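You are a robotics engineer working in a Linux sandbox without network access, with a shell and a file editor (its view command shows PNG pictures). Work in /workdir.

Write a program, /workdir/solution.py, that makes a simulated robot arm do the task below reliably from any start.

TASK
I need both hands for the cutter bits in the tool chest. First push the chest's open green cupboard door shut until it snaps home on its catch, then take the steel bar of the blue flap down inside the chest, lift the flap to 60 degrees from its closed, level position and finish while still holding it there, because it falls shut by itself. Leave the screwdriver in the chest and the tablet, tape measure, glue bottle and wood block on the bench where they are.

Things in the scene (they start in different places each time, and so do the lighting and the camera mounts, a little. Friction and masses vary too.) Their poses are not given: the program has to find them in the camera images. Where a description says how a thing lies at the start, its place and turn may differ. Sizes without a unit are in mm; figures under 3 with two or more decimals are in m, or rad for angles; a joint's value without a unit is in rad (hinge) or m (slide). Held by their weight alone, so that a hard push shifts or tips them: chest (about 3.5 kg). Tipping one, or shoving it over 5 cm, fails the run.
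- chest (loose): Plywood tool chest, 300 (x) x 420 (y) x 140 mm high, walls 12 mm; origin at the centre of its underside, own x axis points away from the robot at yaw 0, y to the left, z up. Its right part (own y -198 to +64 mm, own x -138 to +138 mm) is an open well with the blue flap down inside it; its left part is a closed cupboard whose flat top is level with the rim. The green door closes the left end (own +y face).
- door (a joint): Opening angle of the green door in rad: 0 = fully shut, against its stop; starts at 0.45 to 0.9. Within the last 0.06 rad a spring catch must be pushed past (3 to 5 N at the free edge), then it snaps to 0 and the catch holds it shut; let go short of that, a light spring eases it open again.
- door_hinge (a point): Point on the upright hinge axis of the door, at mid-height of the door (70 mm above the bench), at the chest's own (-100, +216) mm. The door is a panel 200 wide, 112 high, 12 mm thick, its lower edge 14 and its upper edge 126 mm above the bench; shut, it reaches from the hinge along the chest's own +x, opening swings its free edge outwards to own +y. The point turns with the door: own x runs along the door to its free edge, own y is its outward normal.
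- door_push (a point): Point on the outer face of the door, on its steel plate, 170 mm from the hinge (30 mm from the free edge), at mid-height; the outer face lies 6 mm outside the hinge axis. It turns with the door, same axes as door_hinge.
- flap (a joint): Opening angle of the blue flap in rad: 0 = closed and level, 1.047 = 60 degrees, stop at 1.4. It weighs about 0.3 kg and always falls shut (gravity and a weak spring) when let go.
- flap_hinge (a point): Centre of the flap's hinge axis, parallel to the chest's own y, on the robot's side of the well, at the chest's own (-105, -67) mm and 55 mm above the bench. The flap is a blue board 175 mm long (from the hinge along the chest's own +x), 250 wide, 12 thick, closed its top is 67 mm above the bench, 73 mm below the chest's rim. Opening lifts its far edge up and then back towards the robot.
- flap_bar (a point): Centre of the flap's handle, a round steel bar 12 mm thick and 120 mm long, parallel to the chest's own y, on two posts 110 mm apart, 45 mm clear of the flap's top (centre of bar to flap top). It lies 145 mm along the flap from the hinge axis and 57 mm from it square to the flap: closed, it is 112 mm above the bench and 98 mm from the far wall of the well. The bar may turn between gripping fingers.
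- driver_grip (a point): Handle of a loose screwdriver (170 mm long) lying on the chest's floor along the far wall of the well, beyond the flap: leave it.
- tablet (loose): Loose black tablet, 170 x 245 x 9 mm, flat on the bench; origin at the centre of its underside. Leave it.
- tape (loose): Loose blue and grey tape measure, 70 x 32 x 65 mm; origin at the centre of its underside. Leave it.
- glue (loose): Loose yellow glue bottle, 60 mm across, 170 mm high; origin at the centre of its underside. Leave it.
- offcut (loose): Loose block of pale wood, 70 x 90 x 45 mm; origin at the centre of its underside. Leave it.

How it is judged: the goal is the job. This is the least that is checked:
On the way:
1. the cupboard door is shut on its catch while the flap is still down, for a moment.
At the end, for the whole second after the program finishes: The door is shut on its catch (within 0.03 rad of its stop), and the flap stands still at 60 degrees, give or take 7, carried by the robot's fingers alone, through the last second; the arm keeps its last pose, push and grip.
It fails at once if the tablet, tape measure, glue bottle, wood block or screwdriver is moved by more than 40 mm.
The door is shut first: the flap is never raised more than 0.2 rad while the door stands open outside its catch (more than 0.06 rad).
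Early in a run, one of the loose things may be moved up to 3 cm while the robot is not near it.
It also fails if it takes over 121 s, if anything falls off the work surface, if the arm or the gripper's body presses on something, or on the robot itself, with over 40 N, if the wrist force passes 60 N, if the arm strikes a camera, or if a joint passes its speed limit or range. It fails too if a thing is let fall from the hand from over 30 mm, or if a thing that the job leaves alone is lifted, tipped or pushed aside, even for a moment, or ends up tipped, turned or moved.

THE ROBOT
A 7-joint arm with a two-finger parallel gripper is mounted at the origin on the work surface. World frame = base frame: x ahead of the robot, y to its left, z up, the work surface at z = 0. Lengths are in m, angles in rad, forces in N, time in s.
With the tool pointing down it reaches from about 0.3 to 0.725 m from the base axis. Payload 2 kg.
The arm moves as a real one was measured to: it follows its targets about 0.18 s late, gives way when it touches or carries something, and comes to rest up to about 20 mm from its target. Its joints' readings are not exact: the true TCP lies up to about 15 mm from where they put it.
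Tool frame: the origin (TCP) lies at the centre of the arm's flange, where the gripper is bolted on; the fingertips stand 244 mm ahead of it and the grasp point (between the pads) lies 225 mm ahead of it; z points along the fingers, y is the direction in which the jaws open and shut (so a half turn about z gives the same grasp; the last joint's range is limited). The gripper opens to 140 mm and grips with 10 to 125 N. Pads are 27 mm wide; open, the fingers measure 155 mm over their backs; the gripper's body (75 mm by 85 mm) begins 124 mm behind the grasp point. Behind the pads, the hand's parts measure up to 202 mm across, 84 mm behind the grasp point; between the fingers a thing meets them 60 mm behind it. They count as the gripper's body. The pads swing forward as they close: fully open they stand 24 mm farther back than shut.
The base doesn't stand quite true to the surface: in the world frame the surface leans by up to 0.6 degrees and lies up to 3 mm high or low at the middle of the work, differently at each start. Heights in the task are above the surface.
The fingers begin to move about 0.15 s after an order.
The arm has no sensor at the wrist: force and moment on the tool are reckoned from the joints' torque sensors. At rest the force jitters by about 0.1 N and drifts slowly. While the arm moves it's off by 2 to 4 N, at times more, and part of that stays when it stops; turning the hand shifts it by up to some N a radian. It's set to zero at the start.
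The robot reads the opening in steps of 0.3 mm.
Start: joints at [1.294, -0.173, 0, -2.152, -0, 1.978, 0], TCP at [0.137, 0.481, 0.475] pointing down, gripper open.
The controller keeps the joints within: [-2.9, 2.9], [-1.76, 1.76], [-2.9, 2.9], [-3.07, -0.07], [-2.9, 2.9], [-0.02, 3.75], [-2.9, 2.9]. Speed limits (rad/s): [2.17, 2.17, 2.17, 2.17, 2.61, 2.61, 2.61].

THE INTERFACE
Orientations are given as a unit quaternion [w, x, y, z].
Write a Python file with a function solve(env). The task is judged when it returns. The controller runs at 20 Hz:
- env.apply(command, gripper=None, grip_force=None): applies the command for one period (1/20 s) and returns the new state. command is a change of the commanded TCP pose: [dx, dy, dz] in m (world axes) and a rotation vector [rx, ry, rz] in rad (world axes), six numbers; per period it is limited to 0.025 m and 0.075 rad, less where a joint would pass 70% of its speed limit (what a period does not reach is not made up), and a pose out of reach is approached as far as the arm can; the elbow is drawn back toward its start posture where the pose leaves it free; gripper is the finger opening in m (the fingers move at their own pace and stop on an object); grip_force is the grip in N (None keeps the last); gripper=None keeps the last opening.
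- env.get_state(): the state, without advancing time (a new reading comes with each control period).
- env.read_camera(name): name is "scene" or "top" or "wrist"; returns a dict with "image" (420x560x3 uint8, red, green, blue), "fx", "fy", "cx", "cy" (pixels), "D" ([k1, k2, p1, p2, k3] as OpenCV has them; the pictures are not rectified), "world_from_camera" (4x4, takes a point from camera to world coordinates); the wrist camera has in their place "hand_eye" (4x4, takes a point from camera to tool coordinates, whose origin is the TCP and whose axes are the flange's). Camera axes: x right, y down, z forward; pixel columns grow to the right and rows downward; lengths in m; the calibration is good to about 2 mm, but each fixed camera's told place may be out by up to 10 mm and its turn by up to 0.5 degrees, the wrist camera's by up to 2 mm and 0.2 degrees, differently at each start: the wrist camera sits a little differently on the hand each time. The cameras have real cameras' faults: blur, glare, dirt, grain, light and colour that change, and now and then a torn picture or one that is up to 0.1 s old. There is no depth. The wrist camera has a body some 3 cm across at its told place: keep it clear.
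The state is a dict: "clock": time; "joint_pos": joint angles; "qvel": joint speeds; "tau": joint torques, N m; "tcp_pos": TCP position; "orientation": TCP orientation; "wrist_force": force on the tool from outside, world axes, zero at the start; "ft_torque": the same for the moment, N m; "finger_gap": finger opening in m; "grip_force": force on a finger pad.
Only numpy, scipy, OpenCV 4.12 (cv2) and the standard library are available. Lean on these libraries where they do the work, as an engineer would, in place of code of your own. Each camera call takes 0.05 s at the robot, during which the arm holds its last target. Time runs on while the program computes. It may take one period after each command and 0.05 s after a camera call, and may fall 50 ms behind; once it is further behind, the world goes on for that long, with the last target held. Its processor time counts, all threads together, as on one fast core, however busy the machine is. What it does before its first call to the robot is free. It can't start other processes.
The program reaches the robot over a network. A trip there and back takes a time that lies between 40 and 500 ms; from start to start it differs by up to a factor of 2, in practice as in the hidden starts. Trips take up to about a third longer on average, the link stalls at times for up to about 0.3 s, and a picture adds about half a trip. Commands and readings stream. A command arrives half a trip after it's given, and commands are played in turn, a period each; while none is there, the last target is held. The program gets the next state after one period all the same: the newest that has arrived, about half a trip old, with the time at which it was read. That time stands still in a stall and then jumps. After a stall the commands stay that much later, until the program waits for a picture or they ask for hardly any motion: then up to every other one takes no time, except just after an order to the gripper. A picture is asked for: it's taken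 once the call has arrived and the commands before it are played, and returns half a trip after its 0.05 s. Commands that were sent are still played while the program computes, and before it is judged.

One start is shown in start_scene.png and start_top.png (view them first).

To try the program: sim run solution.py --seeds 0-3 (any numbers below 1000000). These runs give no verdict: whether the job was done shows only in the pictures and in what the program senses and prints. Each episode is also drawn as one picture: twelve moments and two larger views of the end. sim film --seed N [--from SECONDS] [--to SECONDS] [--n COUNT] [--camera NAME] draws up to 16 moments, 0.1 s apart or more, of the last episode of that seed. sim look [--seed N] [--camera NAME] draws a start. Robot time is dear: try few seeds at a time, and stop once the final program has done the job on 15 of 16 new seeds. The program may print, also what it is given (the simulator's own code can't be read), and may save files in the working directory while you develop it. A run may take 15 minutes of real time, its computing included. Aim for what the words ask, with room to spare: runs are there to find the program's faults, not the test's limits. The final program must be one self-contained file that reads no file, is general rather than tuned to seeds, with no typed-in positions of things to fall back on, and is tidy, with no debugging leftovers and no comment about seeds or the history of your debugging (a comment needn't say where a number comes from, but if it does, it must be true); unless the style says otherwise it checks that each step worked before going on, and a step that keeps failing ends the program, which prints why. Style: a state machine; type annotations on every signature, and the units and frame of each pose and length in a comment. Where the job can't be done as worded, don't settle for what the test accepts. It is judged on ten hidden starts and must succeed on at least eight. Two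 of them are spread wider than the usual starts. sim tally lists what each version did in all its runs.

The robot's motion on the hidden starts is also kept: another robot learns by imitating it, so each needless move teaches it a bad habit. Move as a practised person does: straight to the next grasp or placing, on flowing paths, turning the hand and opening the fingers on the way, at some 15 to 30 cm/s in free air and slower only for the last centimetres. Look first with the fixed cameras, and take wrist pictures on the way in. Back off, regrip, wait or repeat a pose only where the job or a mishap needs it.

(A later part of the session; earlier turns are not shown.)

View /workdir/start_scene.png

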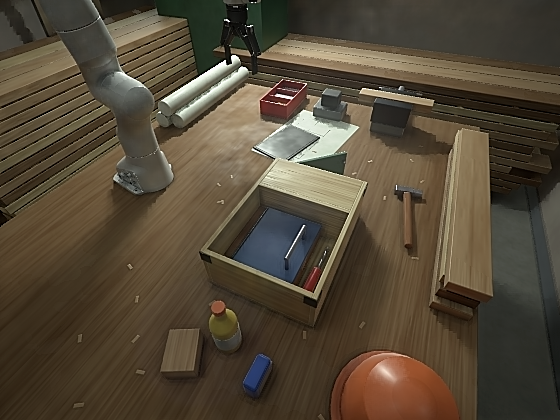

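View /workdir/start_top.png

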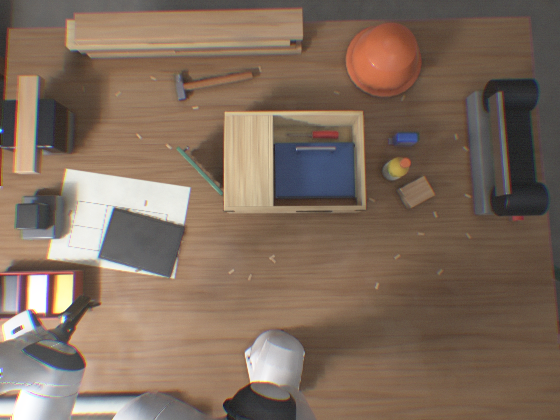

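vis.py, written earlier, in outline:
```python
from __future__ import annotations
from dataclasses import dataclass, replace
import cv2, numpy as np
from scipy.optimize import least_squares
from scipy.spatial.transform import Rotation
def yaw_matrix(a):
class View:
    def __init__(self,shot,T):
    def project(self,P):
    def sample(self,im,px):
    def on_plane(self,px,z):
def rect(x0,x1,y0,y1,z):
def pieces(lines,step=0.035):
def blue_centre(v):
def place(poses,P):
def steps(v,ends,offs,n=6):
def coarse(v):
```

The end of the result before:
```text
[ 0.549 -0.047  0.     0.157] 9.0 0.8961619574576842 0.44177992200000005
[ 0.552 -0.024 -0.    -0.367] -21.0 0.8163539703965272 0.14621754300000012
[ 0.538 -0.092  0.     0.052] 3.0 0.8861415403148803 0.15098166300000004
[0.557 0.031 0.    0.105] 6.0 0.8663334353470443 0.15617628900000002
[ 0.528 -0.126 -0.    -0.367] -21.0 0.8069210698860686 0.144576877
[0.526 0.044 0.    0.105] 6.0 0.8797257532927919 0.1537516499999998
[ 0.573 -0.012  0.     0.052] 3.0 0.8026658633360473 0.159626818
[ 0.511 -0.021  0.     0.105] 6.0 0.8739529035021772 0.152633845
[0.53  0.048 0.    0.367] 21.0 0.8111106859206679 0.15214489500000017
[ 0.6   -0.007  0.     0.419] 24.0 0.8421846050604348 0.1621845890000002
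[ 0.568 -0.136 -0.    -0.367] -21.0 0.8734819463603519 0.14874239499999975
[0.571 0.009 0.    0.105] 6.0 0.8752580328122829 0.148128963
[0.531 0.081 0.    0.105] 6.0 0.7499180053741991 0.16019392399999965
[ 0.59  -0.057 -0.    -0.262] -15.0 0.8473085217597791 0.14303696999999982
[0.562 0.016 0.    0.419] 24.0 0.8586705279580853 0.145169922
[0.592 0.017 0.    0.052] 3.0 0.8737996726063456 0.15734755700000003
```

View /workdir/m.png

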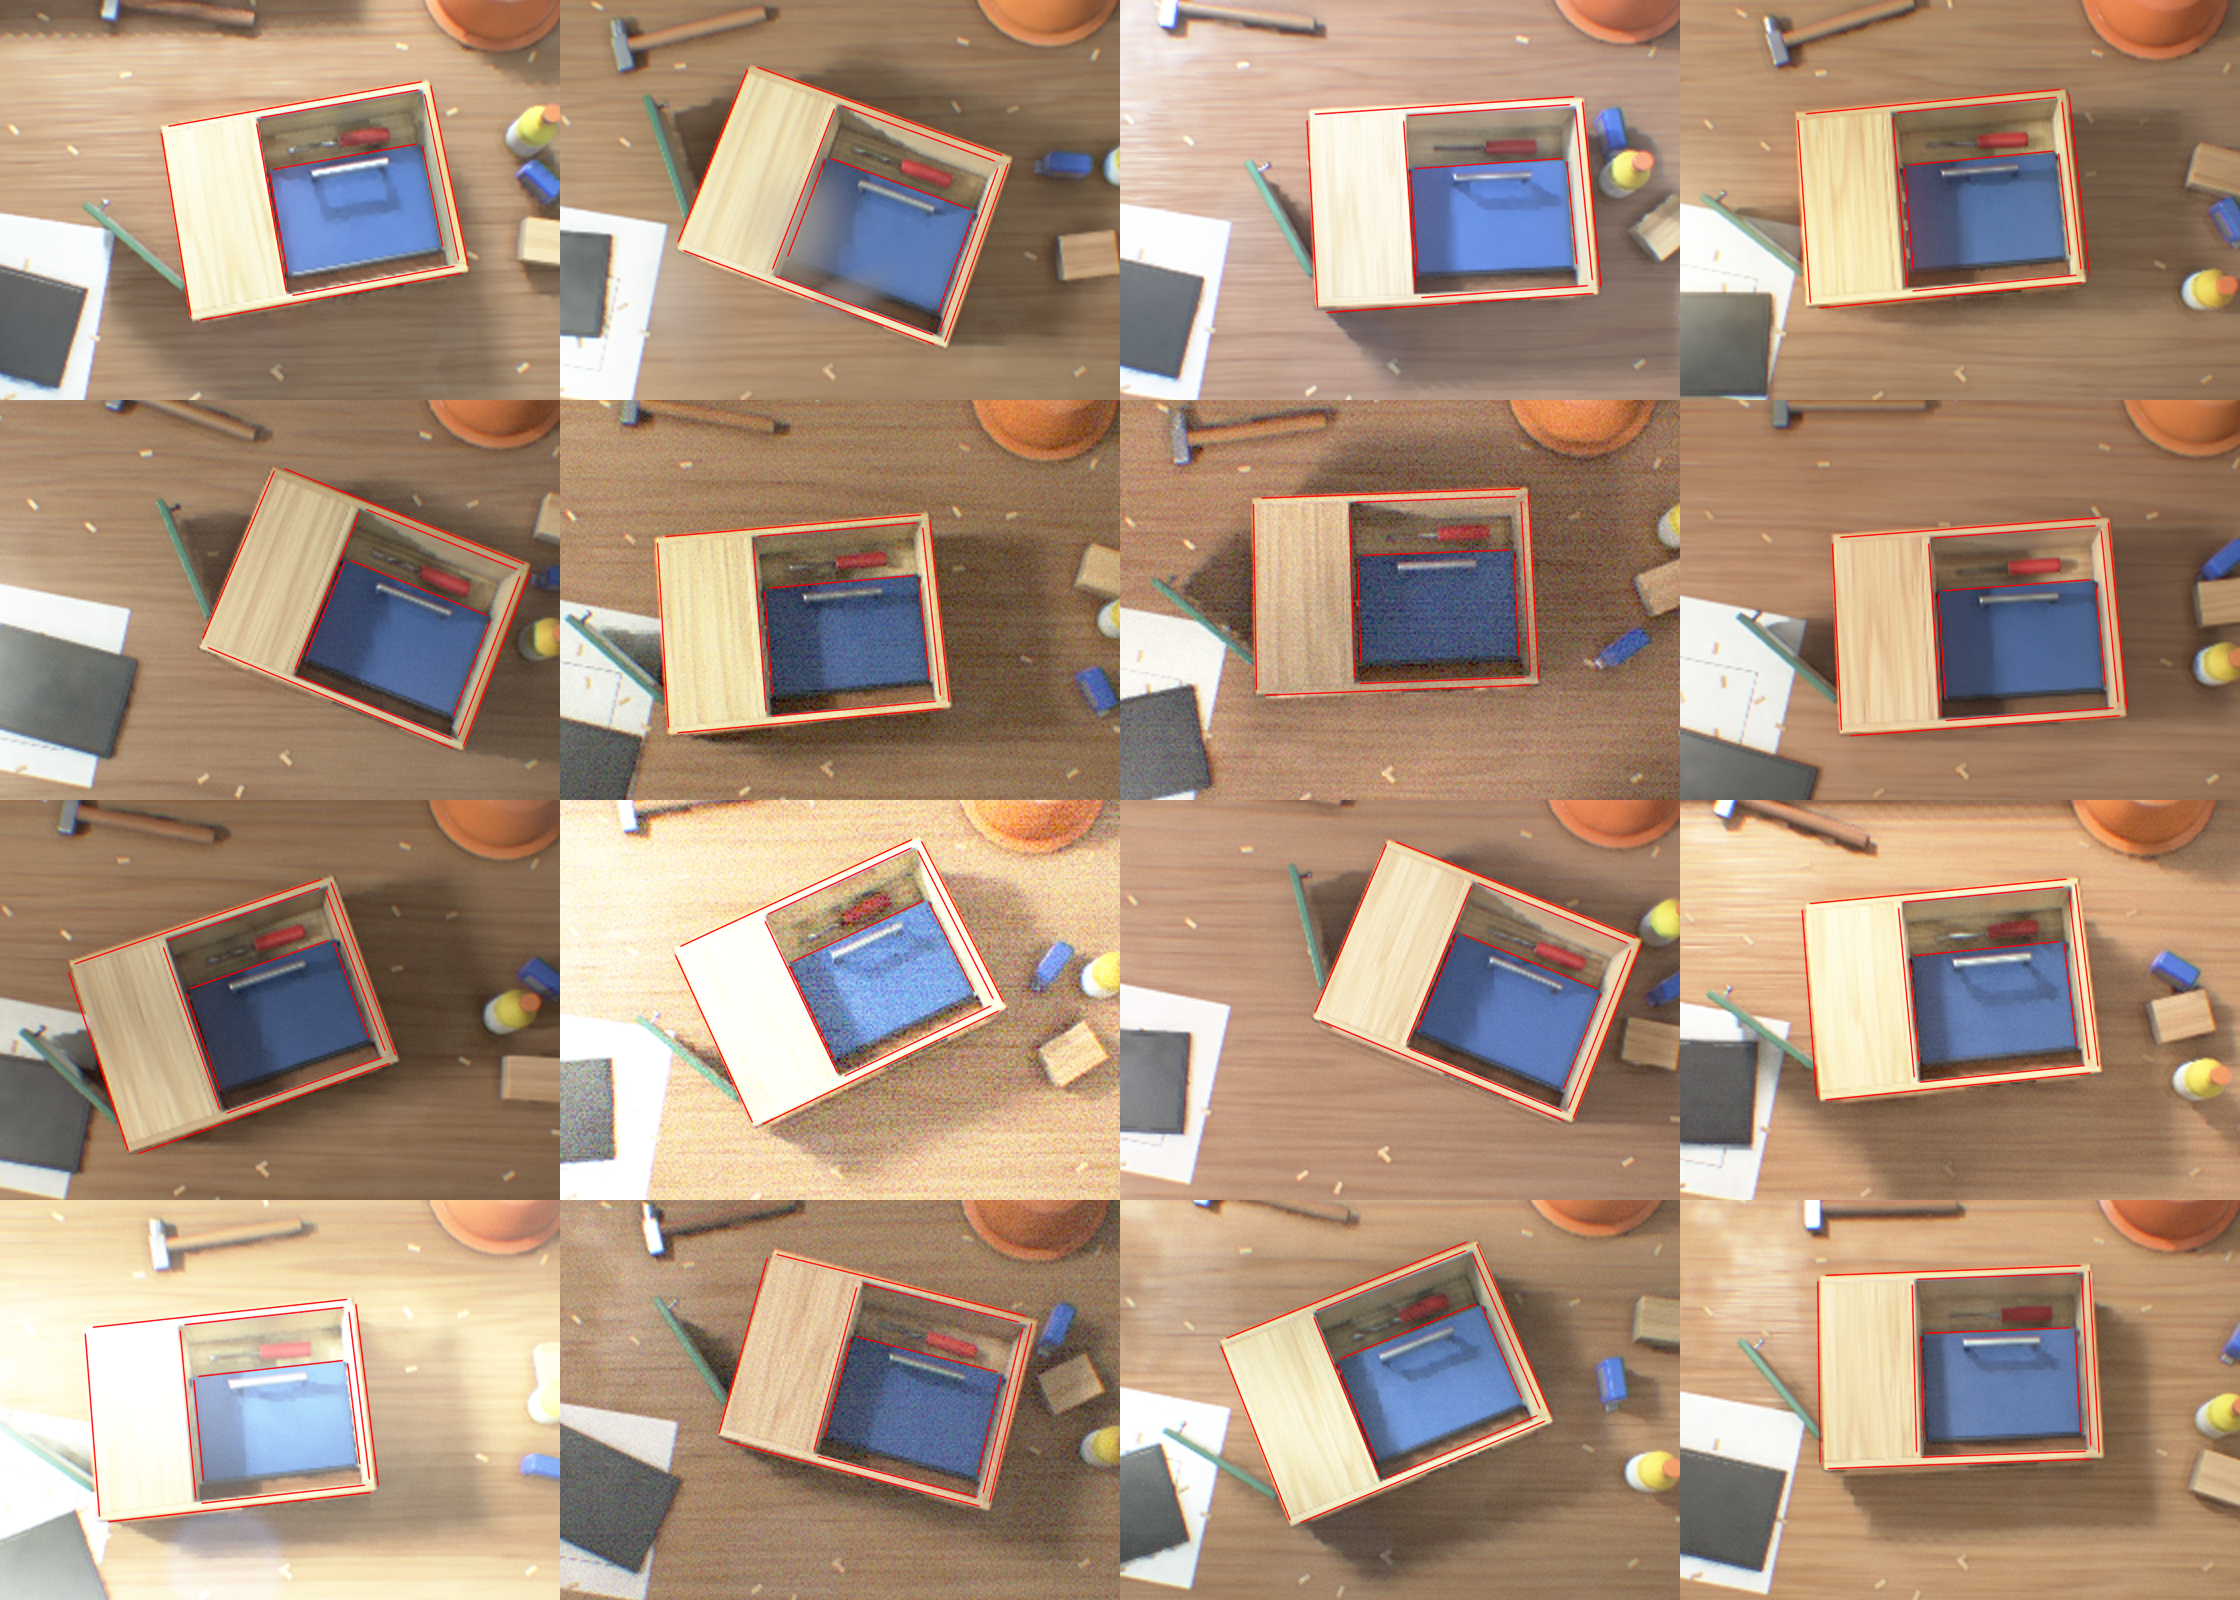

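```bash
cd /workdir; cat > explore_body.py <<'E'

import pickle,time,os
def door_angle(v,pose):
    im=v.smooth; g=(im[...,1]-im[...,0])/(im.sum(2)+30)
    th=np.arange(0,1.3,.01); s=np.linspace(.05,.19,15)
    def at(off):
        P=np.stack([-.1+np.cos(th)[:,None]*s-np.sin(th)[:,None]*off,.216+np.sin(th)[:,None]*s+np.cos(th)[:,None]*off,np.full((len(th),15),.126)],-1)
        return v.sample(g,v.project(place(pose,P)[0])).mean(1)
    sc=at(0)-.5*(at(.016)+at(-.016)); return th[sc.argmax()],sc.max()
DOWN=np.array([[0,1,0],[1,0,0],[0,0,-1.]])
def solve(env):
    log=[];pics=[]
    s=env.read_camera('top'); v=View(s,s['world_from_camera']); pose,_=coarse(v); th,_=door_angle(v,pose); print(pose,th)
    pics.append(('top',s,env.get_state()))
    st=env.get_state(); C={'p':st['tcp_pos'].copy(),'R':Rotation.from_quat(st['orientation'],scalar_first=True),'tag':''}
    def send(p,R,g=None):
        d=np.r_[p-C['p'],(R*C['R'].inv()).as_rotvec()]; C['p']=p;C['R']=R
        s=env.apply(d,gripper=g,grip_force=30); log.append((C['tag'],p,R.as_quat(),s)); return s
    L=.225
    def hold(n,g=None):
        for i in range(n): send(C['p'],C['R'],g)
    def go(pt,R,T,g=None,tag=''):
        C['tag']=tag
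        R0=C['R'];p0=C['p']+R0.apply([0,0,L]);n=int(T*20); w=(R*R0.inv()).as_rotvec()
        for i in range(1,n+1):
            u=i/n;u=u**3*(10-15*u+6*u*u); Ri=Rotation.from_rotvec(w*u)*R0
            send(p0+(pt-p0)*u-Ri.apply([0,0,L]),Ri,g if i==1 else None)
    def pic(*names):
        for n in names:
            s=env.read_camera(n); pics.append((n,s,env.get_state()))
    W=lambda p:place(pose,np.array(p,float))[0]
    def hand(phi,lean): return Rotation.from_matrix(yaw_matrix(pose[3]+phi))*Rotation.from_euler('x',-lean)*Rotation.from_matrix(DOWN)
    def dp(a,off,z): return W([-.1+.17*np.cos(a)-off*np.sin(a),.216+.17*np.sin(a)+off*np.cos(a),z])
    go(dp(th,.06,.22),hand(th/2,.15),2.5,0.,'look'); pic('wrist'); hold(10); pic('wrist')
    go(dp(th,.06,.09),hand(th/2,.15),1.2,None,'down')
    for a in np.linspace(th,.2,3): go(dp(a,.02,.09),hand(a/2,.15),.8,None,'sweep')
    hold(10); pic('wrist'); f0=env.get_state()['wrist_force']; n=yaw_matrix(pose[3])[:,1]
    C['tag']='push'
    for i in range(120):
        s=send(C['p']-n*.00075,C['R'])
        if (s['wrist_force']-f0)@n>11: break
    hold(10); pic('wrist')
    go(dp(0,.05,.22),hand(0,0),1.2,None,'up')
    go(W([.04,-.067,.22]),hand(0,0),2,.07,'over'); hold(10); pic('wrist','top')
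    go(W([.04,-.067,.112]),hand(0,0),1.2,None,'down2'); hold(10); pic('wrist'); C['tag']='grip'; hold(25,0.); pic('wrist')
    g=C['p']+C['R'].apply([0,0,L]); C['tag']='lift'
    for i in range(1,61):
        u=i/60;u=u**3*(10-15*u+6*u*u); a=u*1.047
        d=np.array([.145*np.cos(a)-.057*np.sin(a)-.145,0,.145*np.sin(a)+.057*np.cos(a)-.057])
        s=send(g+yaw_matrix(pose[3])@d-C['R'].apply([0,0,L]),C['R'])
        if np.linalg.norm(s['wrist_force'])>25: break
    hold(20); pic('wrist','scene','top')
    f=f'/workdir/data/e_{os.getpid()}.pkl'; pickle.dump(dict(log=log,pics=pics,pose=pose,th=th),open(f,'wb')); print(f)
E
cat vis.py explore_body.py > explore.py; sim run explore.py --seeds 2
```

```text
seed 2: ran (33.92 s, 0.29 s of it while the program computed)
  peaks (forces smoothed over 0.04 s; joint_speed as a share of its limit): {'wrist_N': 12.31, 'joint_speed': 0.36}
  printed:
    [0.52629289 0.04442255 0.         0.10471976] 0.8
    /workdir/data/e_4871.pkl
seed 2 drawn, picture: /workdir/pics/film_17_2.png
1 run
```

View /workdir/pics/film_17_2.png

```bash
cd /workdir; cat > t2.py <<'E'
from vis import *
import pickle,sys
d=pickle.load(open(sys.argv[1],'rb'))
np.set_printoptions(precision=1,suppress=True,linewidth=200)
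Y=yaw_matrix(d['pose'][3])
for i,(tag,p,q,s) in enumerate(d['log']):
    Rc=Rotation.from_quat(q);Rm=Rotation.from_quat(s['orientation'],scalar_first=True)
    gc=(p+Rc.apply([0,0,.225])-d['pose'][:3])@Y; gm=(s['tcp_pos']+Rm.apply([0,0,.225])-d['pose'][:3])@Y
    if i%3==0: print(i,tag,round(s['clock'],2),gc*1e3,(gm-gc)*1e3,np.degrees((Rm*Rc.inv()).as_rotvec()@Y),s['wrist_force']@Y,round(s['finger_gap']*1e3,1),round(s['grip_force']))
o=[]
for n,s,st in d['pics'][1:]:
    if n=='wrist':
        T=np.eye(4);T[:3,:3]=Rotation.from_quat(st['orientation'],scalar_first=True).as_matrix();T[:3,3]=st['tcp_pos'];T=T@s['hand_eye']
    else: T=s['world_from_camera']
    v=View(s,T); o.append(draw(v,place(d['pose'],np.concatenate([RIMS,FLAP]))[0],1))
while len(o)%4:o.append(o[0]*0)
cv2.imwrite('m.png',np.vstack([np.hstack(o[i:i+4]) for i in range(0,len(o),4)]))
E
python3 t2.py data/e_4871.pkl
```

View /workdir/m.png

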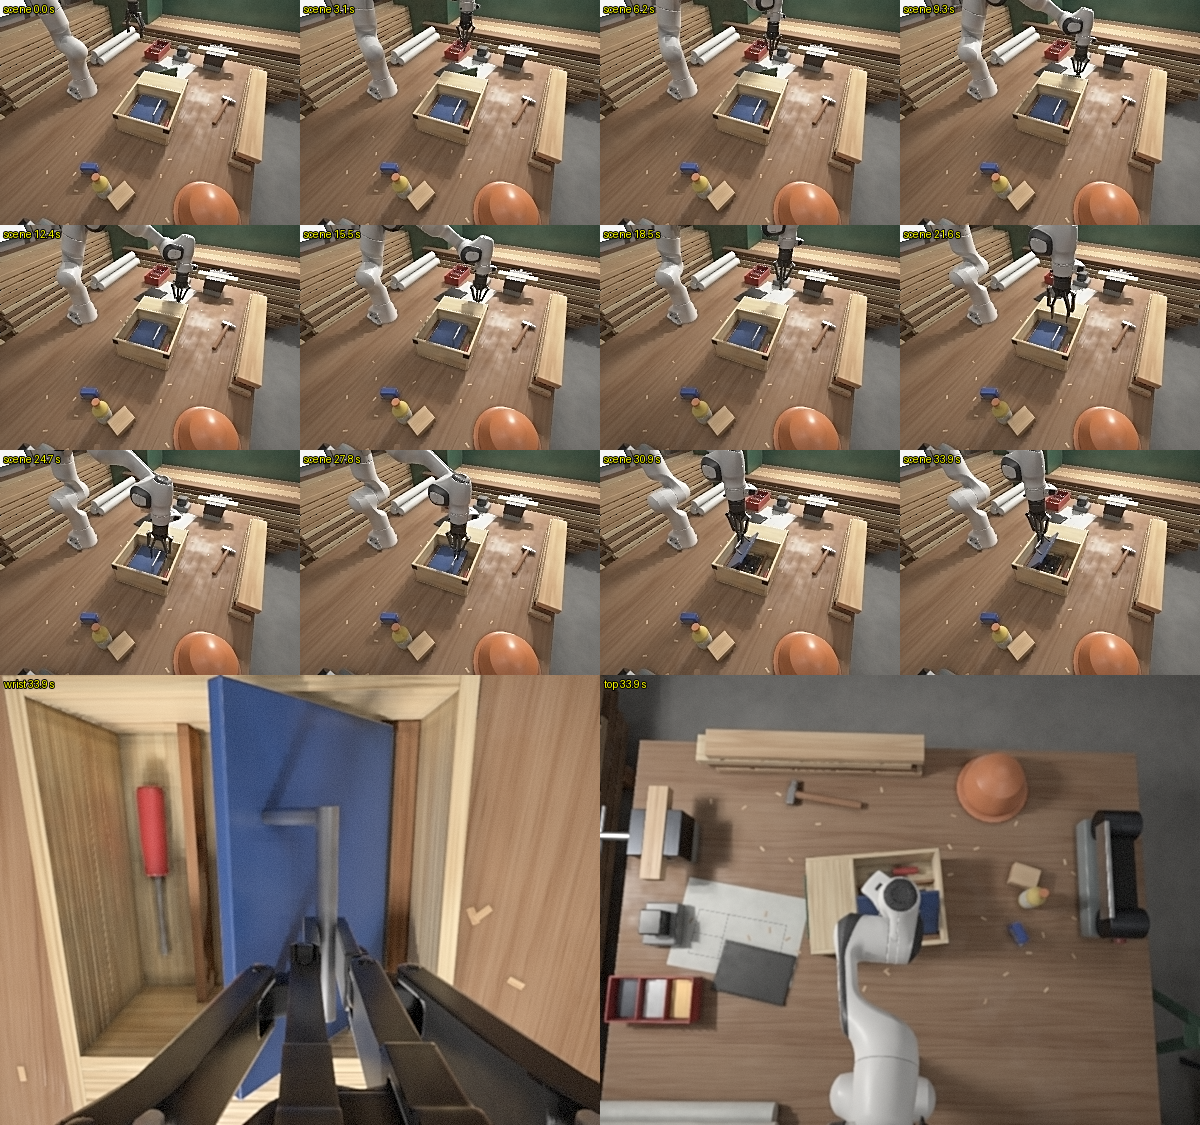

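```text
0 look 0.74 [-342.1  474.3  247.3] [-0.  0.  0.] [ 0.  0. -0.] [ 0.2 -0.1 -0. ] 140.1 0
3 look 0.88 [-340.7  473.9  247.1] [-1.4  0.4  0.1] [ 0.   0.  -0.2] [ 0.2 -0.2 -0. ] 140.1 0
6 look 1.06 [-335.1  472.2  246.7] [-7.   2.1  0.6] [ 0.2  0.  -1. ] [ 0.2 -0.2  0.1] 140.1 0
9 look 1.18 [-323.7  468.9  245.7] [-18.4   5.5   1.6] [ 0.5  0.  -2.6] [ 0.1 -0.3  0.2] 140.1 0
12 look 1.34 [-305.8  463.5  244.2] [-36.3  10.8   3.1] [ 1.   0.  -5.1] [ 0.2 -0.1 -0.2] 121.9 0
15 look 1.49 [-281.6  456.3  242.1] [-60.4  18.    5.2] [ 1.6  0.  -8.5] [ 0.1 -0.3 -0.4] 84.3 0
18 look 1.64 [-252.1  447.5  239.5] [-87.2  25.6   7.2] [  2.4   0.1 -12.4] [-1.  -1.5 -0. ] 46.9 0
21 look 1.73 [-218.7  437.6  236.7] [-116.3   33.6    9.2] [  3.2   0.2 -16.4] [-0.9 -0.3 -1.8] 25.9 0
24 look 1.96 [-183.4  427.   233.6] [-129.    33.9    7.8] [  3.7   0.6 -18.1] [-0.9 -0.5  0. ] 0.0 0
27 look 2.1 [-148.   416.5  230.6] [-142.7   37.8    8.6] [  4.3   0.6 -20.2] [-0.4 -0.3 -0.4] 0.0 0
30 look 2.25 [-114.6  406.6  227.7] [-150.    41.1    9.1] [  4.9   0.5 -21.3] [-1.9  0.1  0.3] 0.0 0
33 look 2.39 [-85.1 397.8 225.2] [-149.5   42.3    8.9] [  5.2   0.4 -21.2] [ 0.6 -0.8 -0.1] 0.0 0
36 look 2.5 [-60.9 390.6 223.1] [-148.5   42.1    8.5] [  5.3   0.4 -21.1] [-0.2 -0.8 -0.6] 0.0 0
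39 look 2.67 [-43.  385.2 221.6] [-124.9   34.8    6.1] [  4.8   0.4 -17.9] [ 0.3 -0.2  0.1] 0.0 0
42 look 2.84 [-31.6 381.8 220.6] [-98.7  27.    3.4] [  4.1   0.4 -14.3] [ 0.6 -1.1 -1.5] 0.0 0
45 look 2.94 [-26.  380.2 220.1] [-83.7  22.6   1.8] [  3.7   0.3 -12.1] [-0.3 -0.6 -0.5] 0.0 0
48 look 3.15 [-24.6 379.8 220. ] [-48.8  12.9  -1.9] [ 2.7  0.3 -7.2] [ 1.2 -0.6  0.9] 0.0 0
51 look 3.98 [-24.6 379.8 220. ] [-6.3  3.3 -5.1] [ 1.3  0.2 -1.2] [-0.   0.3  0.6] 0.0 0
54 look 4.13 [-24.6 379.8 220. ] [-6.4  3.4 -5. ] [ 1.3  0.2 -1.2] [ 0.6 -0.3  0.8] 0.0 0
57 look 4.29 [-24.6 379.8 220. ] [-6.3  3.3 -5. ] [ 1.3  0.2 -1.2] [ 0.7 -0.1  1. ] 0.0 0
60 down 5.16 [-24.6 379.8 219.9] [-6.1  3.2 -5.1] [ 1.3  0.2 -1. ] [1.9 0.2 1.3] 0.0 0
63 down 5.3 [-24.6 379.8 215.4] [-6.1  3.3 -0.6] [ 1.3  0.2 -1. ] [1.5 0.3 1.2] 0.0 0
66 down 5.42 [-24.6 379.8 200.2] [-6.1  3.3 14.6] [ 1.3  0.2 -1. ] [1.2 0.4 1.5] 0.0 0
69 down 5.6 [-24.6 379.8 174.9] [-6.1  3.3 39.9] [ 1.3  0.2 -1. ] [1.2 0.4 1.4] 0.0 0
72 down 5.75 [-24.6 379.8 144.9] [-6.1  3.3 69.7] [ 1.2  0.3 -1. ] [ 0.8 -0.   1.6] 0.0 0
75 down 5.9 [-24.6 379.8 117.3] [-6.5  2.8 94.1] [ 1.   0.5 -0.9] [-1.2  1.9  1.1] 0.0 0
78 down 6.04 [-24.6 379.8  98.4] [ -6.5   2.4 101.7] [ 0.7  0.9 -0.9] [-0.4  1.1  0.5] 0.0 0
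81 down 6.21 [-24.6 379.8  90.7] [-4.6  3.2 81.1] [ 0.6  0.9 -0.6] [-0.4  0.1  0.3] 0.0 0
84 sweep 6.32 [-24.5 379.7  90. ] [-4.1  3.  58.3] [ 0.5  1.  -0.4] [1.1 0.5 0.1] 0.0 0
87 sweep 6.41 [-21.6 376.9  90. ] [-7.   5.4 38.7] [ 0.4  1.1 -0.2] [ 0.1  0.7 -0.8] 0.0 0
90 sweep 6.65 [-13.6 369.1  90. ] [-15.6  11.9   2.7] [0.1 1.3 0.2] [ 0.5  0.7 -0.8] 0.0 0
93 sweep 6.78 [ -3.8 359.6  90. ] [-25.6  21.3  -3.6] [0.1 1.4 0.3] [ 1.3 -0.5 -0.9] 0.0 0
96 sweep 6.95 [  2.7 353.2  90. ] [-31.6  27.6  -3.8] [0.1 1.4 0.3] [0.5 1.  0.7] 0.0 0
99 sweep 7.11 [  4.1 351.9  90. ] [-30.   25.7  -3.7] [0.1 1.3 0. ] [-1.1  0.9 -0. ] 0.0 0
102 sweep 7.26 [  5.8 350.1  90. ] [-24.6  19.2  -3.4] [ 0.1  1.1 -0.3] [-0.7  1.1 -0.3] 0.0 0
105 sweep 7.38 [ 13.9 341.7  90. ] [-25.4  18.8  -3.2] [0.2 1.  1.1] [ 0.8  0.3 -0.5] 0.0 0
108 sweep 7.53 [ 26.  329.2  90. ] [-31.4  23.4  -3.1] [0.3 1.  3.8] [ 0.6 -0.9  0.8] 0.0 0
111 sweep 7.65 [ 35.9 318.9  90. ] [-39.3  31.   -3. ] [0.3 1.  6.2] [-0.3 -0.2 -0.7] 0.0 0
114 sweep 7.85 [ 39.5 315.1  90. ] [-42.1  33.6  -3. ] [0.3 1.  6.9] [-0.9  1.3 -0.7] 0.0 0
117 sweep 8.01 [ 40.  314.3  90. ] [-35.4  26.2  -2.2] [0.4 0.8 6.1] [ 0.8  0.2 -0. ] -0.0 0
120 sweep 8.16 [ 43.7 306.8  90. ] [-26.7  21.1  -1.6] [0.4 0.5 5.9] [-0.4 -0.1 -0.2] -0.0 0
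123 sweep 8.3 [ 51.1 292.2  90. ] [-22.9  25.3  -1.9] [0.4 0.2 6.9] [ 0.5  1.3 -1.2] -0.0 0
126 sweep 8.43 [ 58.5 277.6  90. ] [-24.1  35.2  -2.6] [ 0.4 -0.   8.7] [ 1.8 -1.1 -0.7] -0.0 0
129 sweep 8.6 [ 62.3 270.1  90. ] [-26.1  42.5  -3.2] [ 0.4 -0.1  9.6] [-0.2 -0.4 -0.8] -0.0 0
132 sweep 8.75 [ 62.6 269.4  90. ] [-24.7  40.   -3. ] [ 0.4 -0.2  8.7] [ 0.4  0.3 -1.4] 0.0 0
135 sweep 8.83 [ 62.6 269.4  90. ] [-21.6  34.2  -2.8] [ 0.4 -0.3  7.5] [-0.4  1.4  0.8] 0.0 0
138 sweep 8.99 [ 62.6 269.4  90. ] [-12.8  16.6  -2.6] [ 0.2 -0.3  4.7] [-0.6  0.3  1.6] -0.0 0
141 sweep 9.19 [ 62.6 269.4  90. ] [-4.1 -1.4 -2.6] [ 0.2 -0.3  2.1] [-0.2 -1.  -0.4] -0.0 0
144 push 10.06 [ 62.6 267.1  90. ] [-3.   0.5 -2.5] [ 0.3 -0.4  1.3] [-0.4 -0.3 -0.7] 0.0 0
147 push 10.22 [ 62.6 264.9  90. ] [-3.   2.8 -2.5] [ 0.3 -0.4  1.3] [-0.3 -0.4 -0.9] 0.0 0
150 push 10.37 [ 62.6 262.6  90. ] [-3.   5.  -2.5] [ 0.3 -0.4  1.3] [-0.4 -0.4 -0.9] 0.0 0
153 push 10.52 [ 62.6 260.4  90. ] [-3.   7.1 -2.5] [ 0.3 -0.4  1.3] [-0.7 -0.1 -0.9] 0.0 0
156 push 10.64 [ 62.6 258.1  90. ] [-2.7  8.8 -2.6] [ 0.3 -0.3  1.2] [ 0.2 -0.2 -0.8] -0.0 0
159 push 10.75 [ 62.6 255.9  90. ] [-2.3 10.  -2.7] [ 0.3 -0.3  1.1] [ 0.7 -0.5 -0.5] -0.0 0
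162 push 10.95 [ 62.6 253.6  90. ] [-1.4  9.9 -2.9] [ 0.4 -0.3  0.8] [ 0.5 -1.1 -1.2] -0.0 0
165 push 11.09 [ 62.6 251.4  90. ] [-0.8 10.7 -3. ] [ 0.5 -0.2  0.7] [ 0.7 -0.3  0.3] -0.0 0
168 push 11.28 [ 62.6 249.1  90. ] [-0.1 11.2 -3.1] [ 0.5 -0.2  0.5] [0.  1.  1.6] -0.0 0
171 push 11.43 [ 62.6 246.9  90. ] [ 0.5 12.  -3.2] [ 0.6 -0.2  0.3] [-0.9  0.1  0.6] -0.0 0
174 push 11.56 [ 62.6 244.6  90. ] [ 1.  12.8 -3.3] [ 0.6 -0.1  0.2] [-0.8 -0.1 -0.7] -0.0 0
177 push 11.72 [ 62.6 242.4  90. ] [ 1.7 13.3 -3.4] [ 0.7 -0.1 -0. ] [ 0.5 -0.5  0.3] -0.0 0
180 push 11.88 [ 62.6 240.1  90. ] [ 2.3 13.9 -3.5] [ 0.7 -0.1 -0.2] [ 0.5 -0.1  0.3] -0.0 0
183 push 12.03 [ 62.6 237.9  90. ] [ 2.7 14.4 -3.8] [ 0.7 -0.  -0.4] [ 1.5 -0.8  0.1] -0.0 0
186 push 12.18 [ 62.6 235.6  90. ] [ 3.  14.8 -4.3] [ 0.7  0.  -0.5] [ 0.8  1.  -0.1] 0.0 0
189 push 12.33 [ 62.6 233.4  90. ] [ 3.1 15.1 -4.8] [ 0.7  0.1 -0.7] [ 1.1 -0.3  0.2] 0.0 0
192 push 12.47 [ 62.6 231.1  90. ] [ 3.2 15.4 -5.4] [ 0.7  0.2 -0.9] [ 0.1  0.  -0.1] 0.0 0
195 push 12.57 [ 62.6 228.9  90. ] [ 3.3 16.3 -5.8] [ 0.7  0.2 -0.9] [ 0.1 -0.2 -0.3] 0.0 0
198 push 12.78 [ 62.6 226.6  90. ] [ 3.4 16.  -6.3] [ 0.6  0.3 -1.1] [0.2 0.9 0.2] 0.0 0
201 push 12.89 [ 62.6 224.4  90. ] [ 3.3 16.7 -6.3] [ 0.5  0.3 -1.2] [ 0.   0.2 -0.7] 0.0 0
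204 push 13.08 [ 62.6 222.1  90. ] [ 3.2 17.1 -6.3] [ 0.6  0.4 -1.3] [ 1.7  1.6 -1.6] -0.0 1
207 push 13.23 [ 62.6 219.9  90. ] [ 3.3 19.2 -6.3] [ 0.6  0.4 -1.3] [ 0.6  2.1 -1.3] -0.0 1
210 push 13.38 [ 62.6 217.6  90. ] [ 3.3 21.2 -6.3] [ 0.7  0.3 -1.3] [ 1.   2.3 -1. ] -0.0 1
213 push 13.46 [ 62.6 215.4  90. ] [ 3.3 23.3 -6.3] [ 0.8  0.3 -1.3] [ 0.3  2.4 -1. ] -0.0 2
216 push 13.68 [ 62.6 213.1  90. ] [ 3.3 25.1 -6.3] [ 1.   0.2 -1.2] [ 1.7  4.3 -1.5] -0.0 2
219 push 13.8 [ 62.6 210.9  90. ] [ 3.3 27.1 -6.3] [ 1.1  0.2 -1.2] [ 1.8  4.8 -2.2] -0.0 2
222 push 13.97 [ 62.6 208.6  90. ] [ 3.2 29.1 -6.3] [ 1.2  0.1 -1.1] [ 1.7  5.7 -2.5] -0.0 3
225 push 14.05 [ 62.6 206.4  90. ] [ 3.2 31.1 -6.3] [ 1.3  0.1 -1.1] [ 1.5  5.9 -2.7] -0.0 3
228 push 14.28 [ 62.6 204.1  90. ] [ 3.7 28.  -6.4] [ 1.2  0.2 -1.2] [-0.7  1.8 -0.1] -0.0 0
231 push 14.43 [ 62.6 201.9  90. ] [ 3.6 26.8 -6.4] [ 1.2  0.1 -1.2] [ 2.   3.9 -1.8] -0.0 2
234 push 14.51 [ 62.6 199.6  90. ] [ 3.7 28.9 -6.4] [ 1.2  0.1 -1.2] [ 1.4  4.8 -1.6] -0.0 3
237 push 14.73 [ 62.6 197.4  90. ] [ 3.6 31.  -6.4] [ 1.3  0.  -1.1] [ 1.6  6.5 -1.6] -0.0 3
240 push 14.88 [ 62.6 195.1  90. ] [ 3.6 33.1 -6.4] [ 1.4 -0.  -1. ] [ 1.   7.3 -1.7] -0.0 4
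243 push 15.03 [ 62.6 192.9  90. ] [ 3.6 35.3 -6.4] [ 1.5 -0.1 -1. ] [ 0.4  8.6 -1.7] -0.0 4
246 push 15.18 [ 62.6 190.6  90. ] [ 3.6 37.4 -6.4] [ 1.6 -0.1 -0.9] [-0.5  9.4 -1.6] -0.0 4
249 push 15.31 [ 62.6 188.4  90. ] [ 3.5 39.6 -6.3] [ 1.7 -0.2 -0.9] [ 0.3 10.3 -1.9] -0.0 5
252 push 15.38 [ 62.6 186.1  90. ] [ 3.5 41.8 -6.3] [ 1.8 -0.2 -0.9] [ 0.6 10.7 -1.4] -0.0 5
255 push 15.61 [ 62.6 184.6  90. ] [ 3.5 43.1 -6.3] [ 1.9 -0.3 -0.8] [ 0.  12.4 -0.8] -0.0 5
258 push 15.77 [ 62.6 184.6  90. ] [ 3.4 43.  -6.3] [ 2.1 -0.4 -0.7] [-0.2 12.9 -1.2] -0.0 6
261 push 15.93 [ 62.6 184.6  90. ] [ 3.6 42.3 -6.3] [ 2.1 -0.4 -0.7] [-0.2 13.3 -1. ] -0.0 6
264 push 16.05 [ 62.6 184.6  90. ] [ 4.5 40.1 -6.3] [ 2.2 -0.5 -0.7] [ 0.1 11.6 -0.9] -0.0 6
267 up 16.9 [ 62.8 185.9  92.1] [ 5.9 34.2 -8.4] [ 2.1 -0.6 -0.7] [ 2.1 10.3 -2.9] -0.0 5
270 up 17.0 [ 63.4 193.  103.5] [  5.3  27.1 -19.8] [ 1.4 -0.6 -0.2] [ 2.1 10.3 -3. ] -0.0 5
273 up 17.19 [ 64.7 207.  125.8] [  4.   13.2 -42.1] [-0.1 -0.7  0.8] [ 2.  10.3 -3. ] -0.0 5
276 up 17.33 [ 66.3 225.3 155. ] [  2.3  -5.1 -71.3] [-2.  -0.8  2.1] [ 1.9 10.4 -3. ] -0.0 5
279 up 17.5 [ 68.  243.6 184.2] [   0.7  -23.3 -100.3] [-3.9 -0.9  3.3] [ 2.5  9.3 -6.1] -0.0 5
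282 up 17.7 [ 69.2 257.6 206.5] [  -0.5  -36.8 -120.4] [-5.2 -1.   4.1] [ 2.   5.3 -8. ] -0.0 3
285 up 17.83 [ 69.9 264.7 217.9] [  -2.4  -43.6 -116.7] [-5.6 -0.7  4. ] [ 0.3  0.1 -3.4] -0.0 1
288 up 17.96 [ 70. 266. 220.] [ -1.9 -42.5 -88.7] [-5.  -0.5  3.2] [ 0.8 -0.6  0.5] -0.0 0
291 over 18.1 [ 69.9 264.7 220. ] [ -0.9 -28.8 -51.2] [-3.2 -0.6  2.3] [ 0.4 -0.6 -0.6] -0.0 0
294 over 18.3 [ 69.2 257.1 220. ] [  0.1  -1.6 -15.9] [-1.1 -0.7  1.8] [-1.   0.9  0.1] -0.0 0
297 over 18.45 [ 67.6 239.7 220. ] [ 2.3 22.9 -5.6] [-0.4 -0.7  1.4] [-0.2 -0.4  0.9] -0.0 0
300 over 18.59 [ 65.1 211.7 220. ] [ 4.9 52.  -3.7] [-0.3 -0.7  1.3] [ 0.1  0.2 -1.1] 4.2 0
303 over 18.73 [ 61.7 174.4 220. ] [ 8.3 88.5 -3.8] [-0.3 -0.7  1.2] [-0.2  0.5 -1. ] 39.1 0
306 over 18.89 [ 57.8 130.5 220. ] [ 14.1 127.3  -3.9] [-0.3 -0.6  0.7] [ 0.6  1.  -0.8] 69.8 0
309 over 18.97 [ 53.6  83.9 220. ] [ 20.  169.1  -4. ] [-0.3 -0.6  0.3] [-0.3  1.8 -0.4] 70.0 0
312 over 19.18 [ 49.5  38.7 220. ] [ 25.1 183.4  -6.2] [-0.6 -0.  -0.6] [ 1.2  0.  -1.2] 70.0 0
315 over 19.35 [ 45.9  -1.2 220. ] [ 25.1 180.7  -5.3] [-1.   0.6 -0.8] [ 0.9 -1.6 -0.5] 70.0 0
318 over 19.49 [ 43.1 -32.5 220. ] [ 24.1 184.6  -3. ] [-1.   0.8 -1. ] [ 0.8 -0.2  0.3] 70.0 0
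321 over 19.63 [ 41.2 -53.5 220. ] [ 22.1 177.   -2.7] [-1.   0.9 -0.8] [-0.5  1.3 -0.1] 70.0 0
324 over 19.8 [ 40.3 -64.1 220. ] [ 18.5 136.   -3.3] [-1.   1.1 -0.8] [-0.4  0.8 -0.7] 70.0 0
327 over 19.93 [ 40.  -66.9 220. ] [14.4 97.4 -3.2] [-0.9  1.2 -0.9] [-0.1 -1.3  0.3] 70.0 0
330 over 20.07 [ 40. -67. 220.] [ 8.7 55.9 -3. ] [-0.9  1.3 -1. ] [-0.7 -1.  -0.4] 70.0 0
333 over 20.21 [ 40. -67. 220.] [ 4.5 29.1 -2.9] [-0.8  1.3 -1. ] [ 0.8 -0.6 -0.1] 70.0 0
336 over 20.4 [ 40. -67. 220.] [ 1.2  6.  -3.2] [-0.7  1.4 -1. ] [ 0.6 -1.  -0.5] 70.0 0
339 down2 21.96 [ 40.  -67.  219.9] [ 0.2 -1.2 -3.5] [-0.5  1.4 -0.8] [ 0.4  0.2 -0.4] 70.0 0
342 down2 22.09 [ 40.  -67.  216.2] [ 0.2 -1.2  0.2] [-0.5  1.4 -0.8] [ 0.4  0.1 -0.4] 70.0 0
345 down2 22.2 [ 40.  -67.  203.6] [ 0.2 -1.2 12.8] [-0.5  1.4 -0.8] [ 0.3  0.2 -0.4] 70.0 0
348 down2 22.36 [ 40.  -67.  182.6] [ 0.2 -1.2 33.8] [-0.5  1.4 -0.8] [ 0.4  0.2 -0.4] 70.0 0
351 down2 22.6 [ 40.  -67.  157.6] [ 0.3 -1.1 58.4] [-0.5  1.3 -0.8] [-0.4 -1.4 -1. ] 70.0 0
354 down2 22.75 [ 40.  -67.  134.7] [ 0.1 -1.  77.6] [-0.5  1.2 -0.8] [ 0.4 -1.4  1.5] 70.0 0
357 down2 22.89 [ 40. -67. 119.] [-1.  -0.8 84.2] [-0.5  1.  -0.8] [ 0.2 -0.4  1.4] 70.0 0
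360 down2 22.95 [ 40.  -67.  112.5] [-1.6 -0.7 84.7] [-0.5  0.9 -0.8] [0.6 0.3 0.5] 70.0 0
363 down2 23.19 [ 40. -67. 112.] [-3.2 -0.4 47.7] [-0.5  0.8 -0.8] [-0.7 -1.7 -0.1] 70.0 0
366 down2 23.29 [ 40. -67. 112.] [-3.5 -0.4 30.4] [-0.6  0.9 -0.8] [-1.  -0.1  0.3] 70.0 0
369 down2 23.43 [ 40. -67. 112.] [-4.1 -0.6 12. ] [-0.6  1.1 -0.8] [ 0.2 -1.2  0.1] 70.0 0
372 down2 23.64 [ 40. -67. 112.] [-4.3 -0.7 -0.9] [-0.6  1.2 -0.8] [ 0.   0.3 -1.3] 70.0 0
375 grip 24.56 [ 40. -67. 112.] [-3.8  0.  -1.6] [-0.4  1.1 -0.8] [ 0.9 -0.6  1.4] 70.0 0
378 grip 24.66 [ 40. -67. 112.] [-3.8  0.  -1.6] [-0.4  1.1 -0.8] [ 0.8 -0.7  1.5] 70.0 0
381 grip 24.84 [ 40. -67. 112.] [-3.8  0.1 -1.6] [-0.4  1.1 -0.8] [ 0.7 -0.8  1.4] 70.0 0
384 grip 25.0 [ 40. -67. 112.] [-3.8  0.1 -1.6] [-0.4  1.1 -0.8] [ 0.9 -0.9  1.2] 60.0 0
387 grip 25.06 [ 40. -67. 112.] [-3.8  0.1 -1.6] [-0.4  1.1 -0.8] [ 0.7 -0.8  0.8] 45.5 0
390 grip 25.27 [ 40. -67. 112.] [-12.1   0.4  -1.2] [-0.1  2.2 -0.7] [-1.8 -0.4 -3.7] 10.0 31
393 grip 25.45 [ 40. -67. 112.] [-11.9   0.4  -1.4] [-0.1  2.1 -0.7] [-5.4 -0.   2.6] 10.0 31
396 grip 25.61 [ 40. -67. 112.] [-11.9   0.4  -1.5] [-0.1  2.1 -0.7] [-5.6 -0.3  3.6] 10.0 31
399 lift 26.37 [ 40.  -67.  112.1] [-11.9   0.4  -1.5] [ 0.1  2.1 -0.7] [-5.2 -1.2  3.7] 10.0 31
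402 lift 26.57 [ 39.7 -67.  112.8] [-11.6   0.4  -2.3] [ 0.1  2.1 -0.7] [-5.2 -1.4  3.7] 10.0 31
405 lift 26.69 [ 38.8 -67.  114.9] [-10.7   0.4  -4.4] [ 0.1  2.1 -0.7] [-5.3 -1.4  3.7] 10.0 31
408 lift 26.88 [ 37.1 -67.  118.9] [-9.   0.4 -8.4] [ 0.1  2.1 -0.7] [-5.4 -1.7  3.8] 10.0 31
411 lift 27.02 [ 34.2 -67.  124.9] [ -6.1   0.4 -14.4] [ 0.1  2.1 -0.7] [-5.4 -1.7  3.4] 10.0 31
414 lift 27.19 [ 30.  -67.  132.8] [ -1.9   0.4 -22.3] [ 0.1  2.1 -0.8] [-5.2 -1.7  2.3] 10.0 31
417 lift 27.33 [ 24.1 -67.  142.2] [  4.    0.4 -31.6] [ 0.2  2.1 -0.8] [-5.1 -1.7  0.4] 10.0 31
420 lift 27.47 [ 16.4 -67.  152.6] [ 11.7   0.4 -41.9] [ 0.2  2.1 -0.8] [-3.5 -2.3 -2.6] 10.0 31
423 lift 27.65 [  7.  -67.  163.3] [ 20.7   0.4 -51.5] [ 0.2  2.  -0.8] [-2.7 -1.1 -3.4] 10.0 31
426 lift 27.78 [ -4.  -67.  173.6] [ 30.1   0.4 -57.8] [ 0.2  1.8 -0.8] [-2.2 -1.2 -4.6] 10.0 31
429 lift 27.93 [-16.1 -67.  182.9] [ 38.4   0.4 -59.2] [ 0.3  1.6 -0.8] [-2.3 -0.4 -7.4] 10.0 30
432 lift 28.01 [-28.6 -67.  190.8] [ 48.6   0.4 -62.4] [ 0.3  1.5 -0.8] [-0.7 -1.  -6.9] 10.0 30
435 lift 28.2 [-41.  -67.  197.1] [ 53.5   0.4 -56.1] [ 0.4  1.2 -0.8] [-1.2 -1.5 -5.6] 10.0 30
438 lift 28.32 [-52.5 -67.  201.7] [ 59.2   0.3 -52.4] [ 0.5  1.1 -0.8] [-0.6 -1.3 -6.9] 10.0 30
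441 lift 28.52 [-62.4 -67.  204.9] [ 56.4   0.4 -40.5] [ 0.6  0.8 -0.9] [-0.3 -2.9 -5.7] 10.0 29
444 lift 28.71 [-70.4 -67.  206.9] [ 51.7   0.5 -30.6] [ 0.7  0.5 -0.9] [ 1.1 -2.7 -6.5] 10.0 29
447 lift 28.82 [-76.1 -67.  208.1] [ 49.3   0.5 -25.4] [ 0.7  0.3 -0.9] [ 1.8 -1.6 -5.4] 10.0 29
450 lift 28.93 [-79.7 -67.  208.7] [ 45.6   0.6 -21. ] [ 0.7  0.1 -0.9] [ 1.6 -1.5 -6.2] 10.0 29
453 lift 29.07 [-81.4 -67.  209. ] [ 39.3   0.7 -16.3] [ 0.7 -0.2 -0.9] [ 2.3 -2.4 -5.3] 10.0 29
456 lift 29.28 [-81.8 -67.  209.1] [ 30.8   0.8 -11.6] [ 0.7 -0.5 -0.9] [ 1.1 -1.7 -4.5] 10.0 29
459 lift 29.45 [-81.8 -67.  209.1] [24.2  0.9 -8.6] [ 0.7 -0.7 -0.9] [ 2.5 -2.5 -2.3] 10.0 29
462 lift 29.6 [-81.8 -67.  209.1] [19.9  0.9 -6.7] [ 0.7 -0.9 -0.9] [ 2.4 -1.3 -2.6] 10.0 29
465 lift 29.74 [-81.8 -67.  209.1] [17.4  1.  -5.7] [ 0.7 -0.9 -0.9] [ 3.  -1.8 -2.2] 10.0 29
468 lift 29.84 [-81.8 -67.  209.1] [16.5  1.  -5.4] [ 0.7 -1.  -0.9] [ 3.1 -2.5 -2.6] 10.0 29
471 lift 29.96 [-81.8 -67.  209.1] [16.   1.  -5.2] [ 0.7 -1.  -0.9] [ 2.3 -2.7 -2.6] 10.0 29
474 lift 30.2 [-81.8 -67.  209.1] [16.   1.  -5.2] [ 0.7 -1.  -0.9] [ 2.3 -2.4 -2.5] 10.0 29
477 lift 30.3 [-81.8 -67.  209.1] [16.   1.  -5.1] [ 0.7 -1.  -0.9] [ 2.3 -2.3 -2.5] 10.0 29
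```

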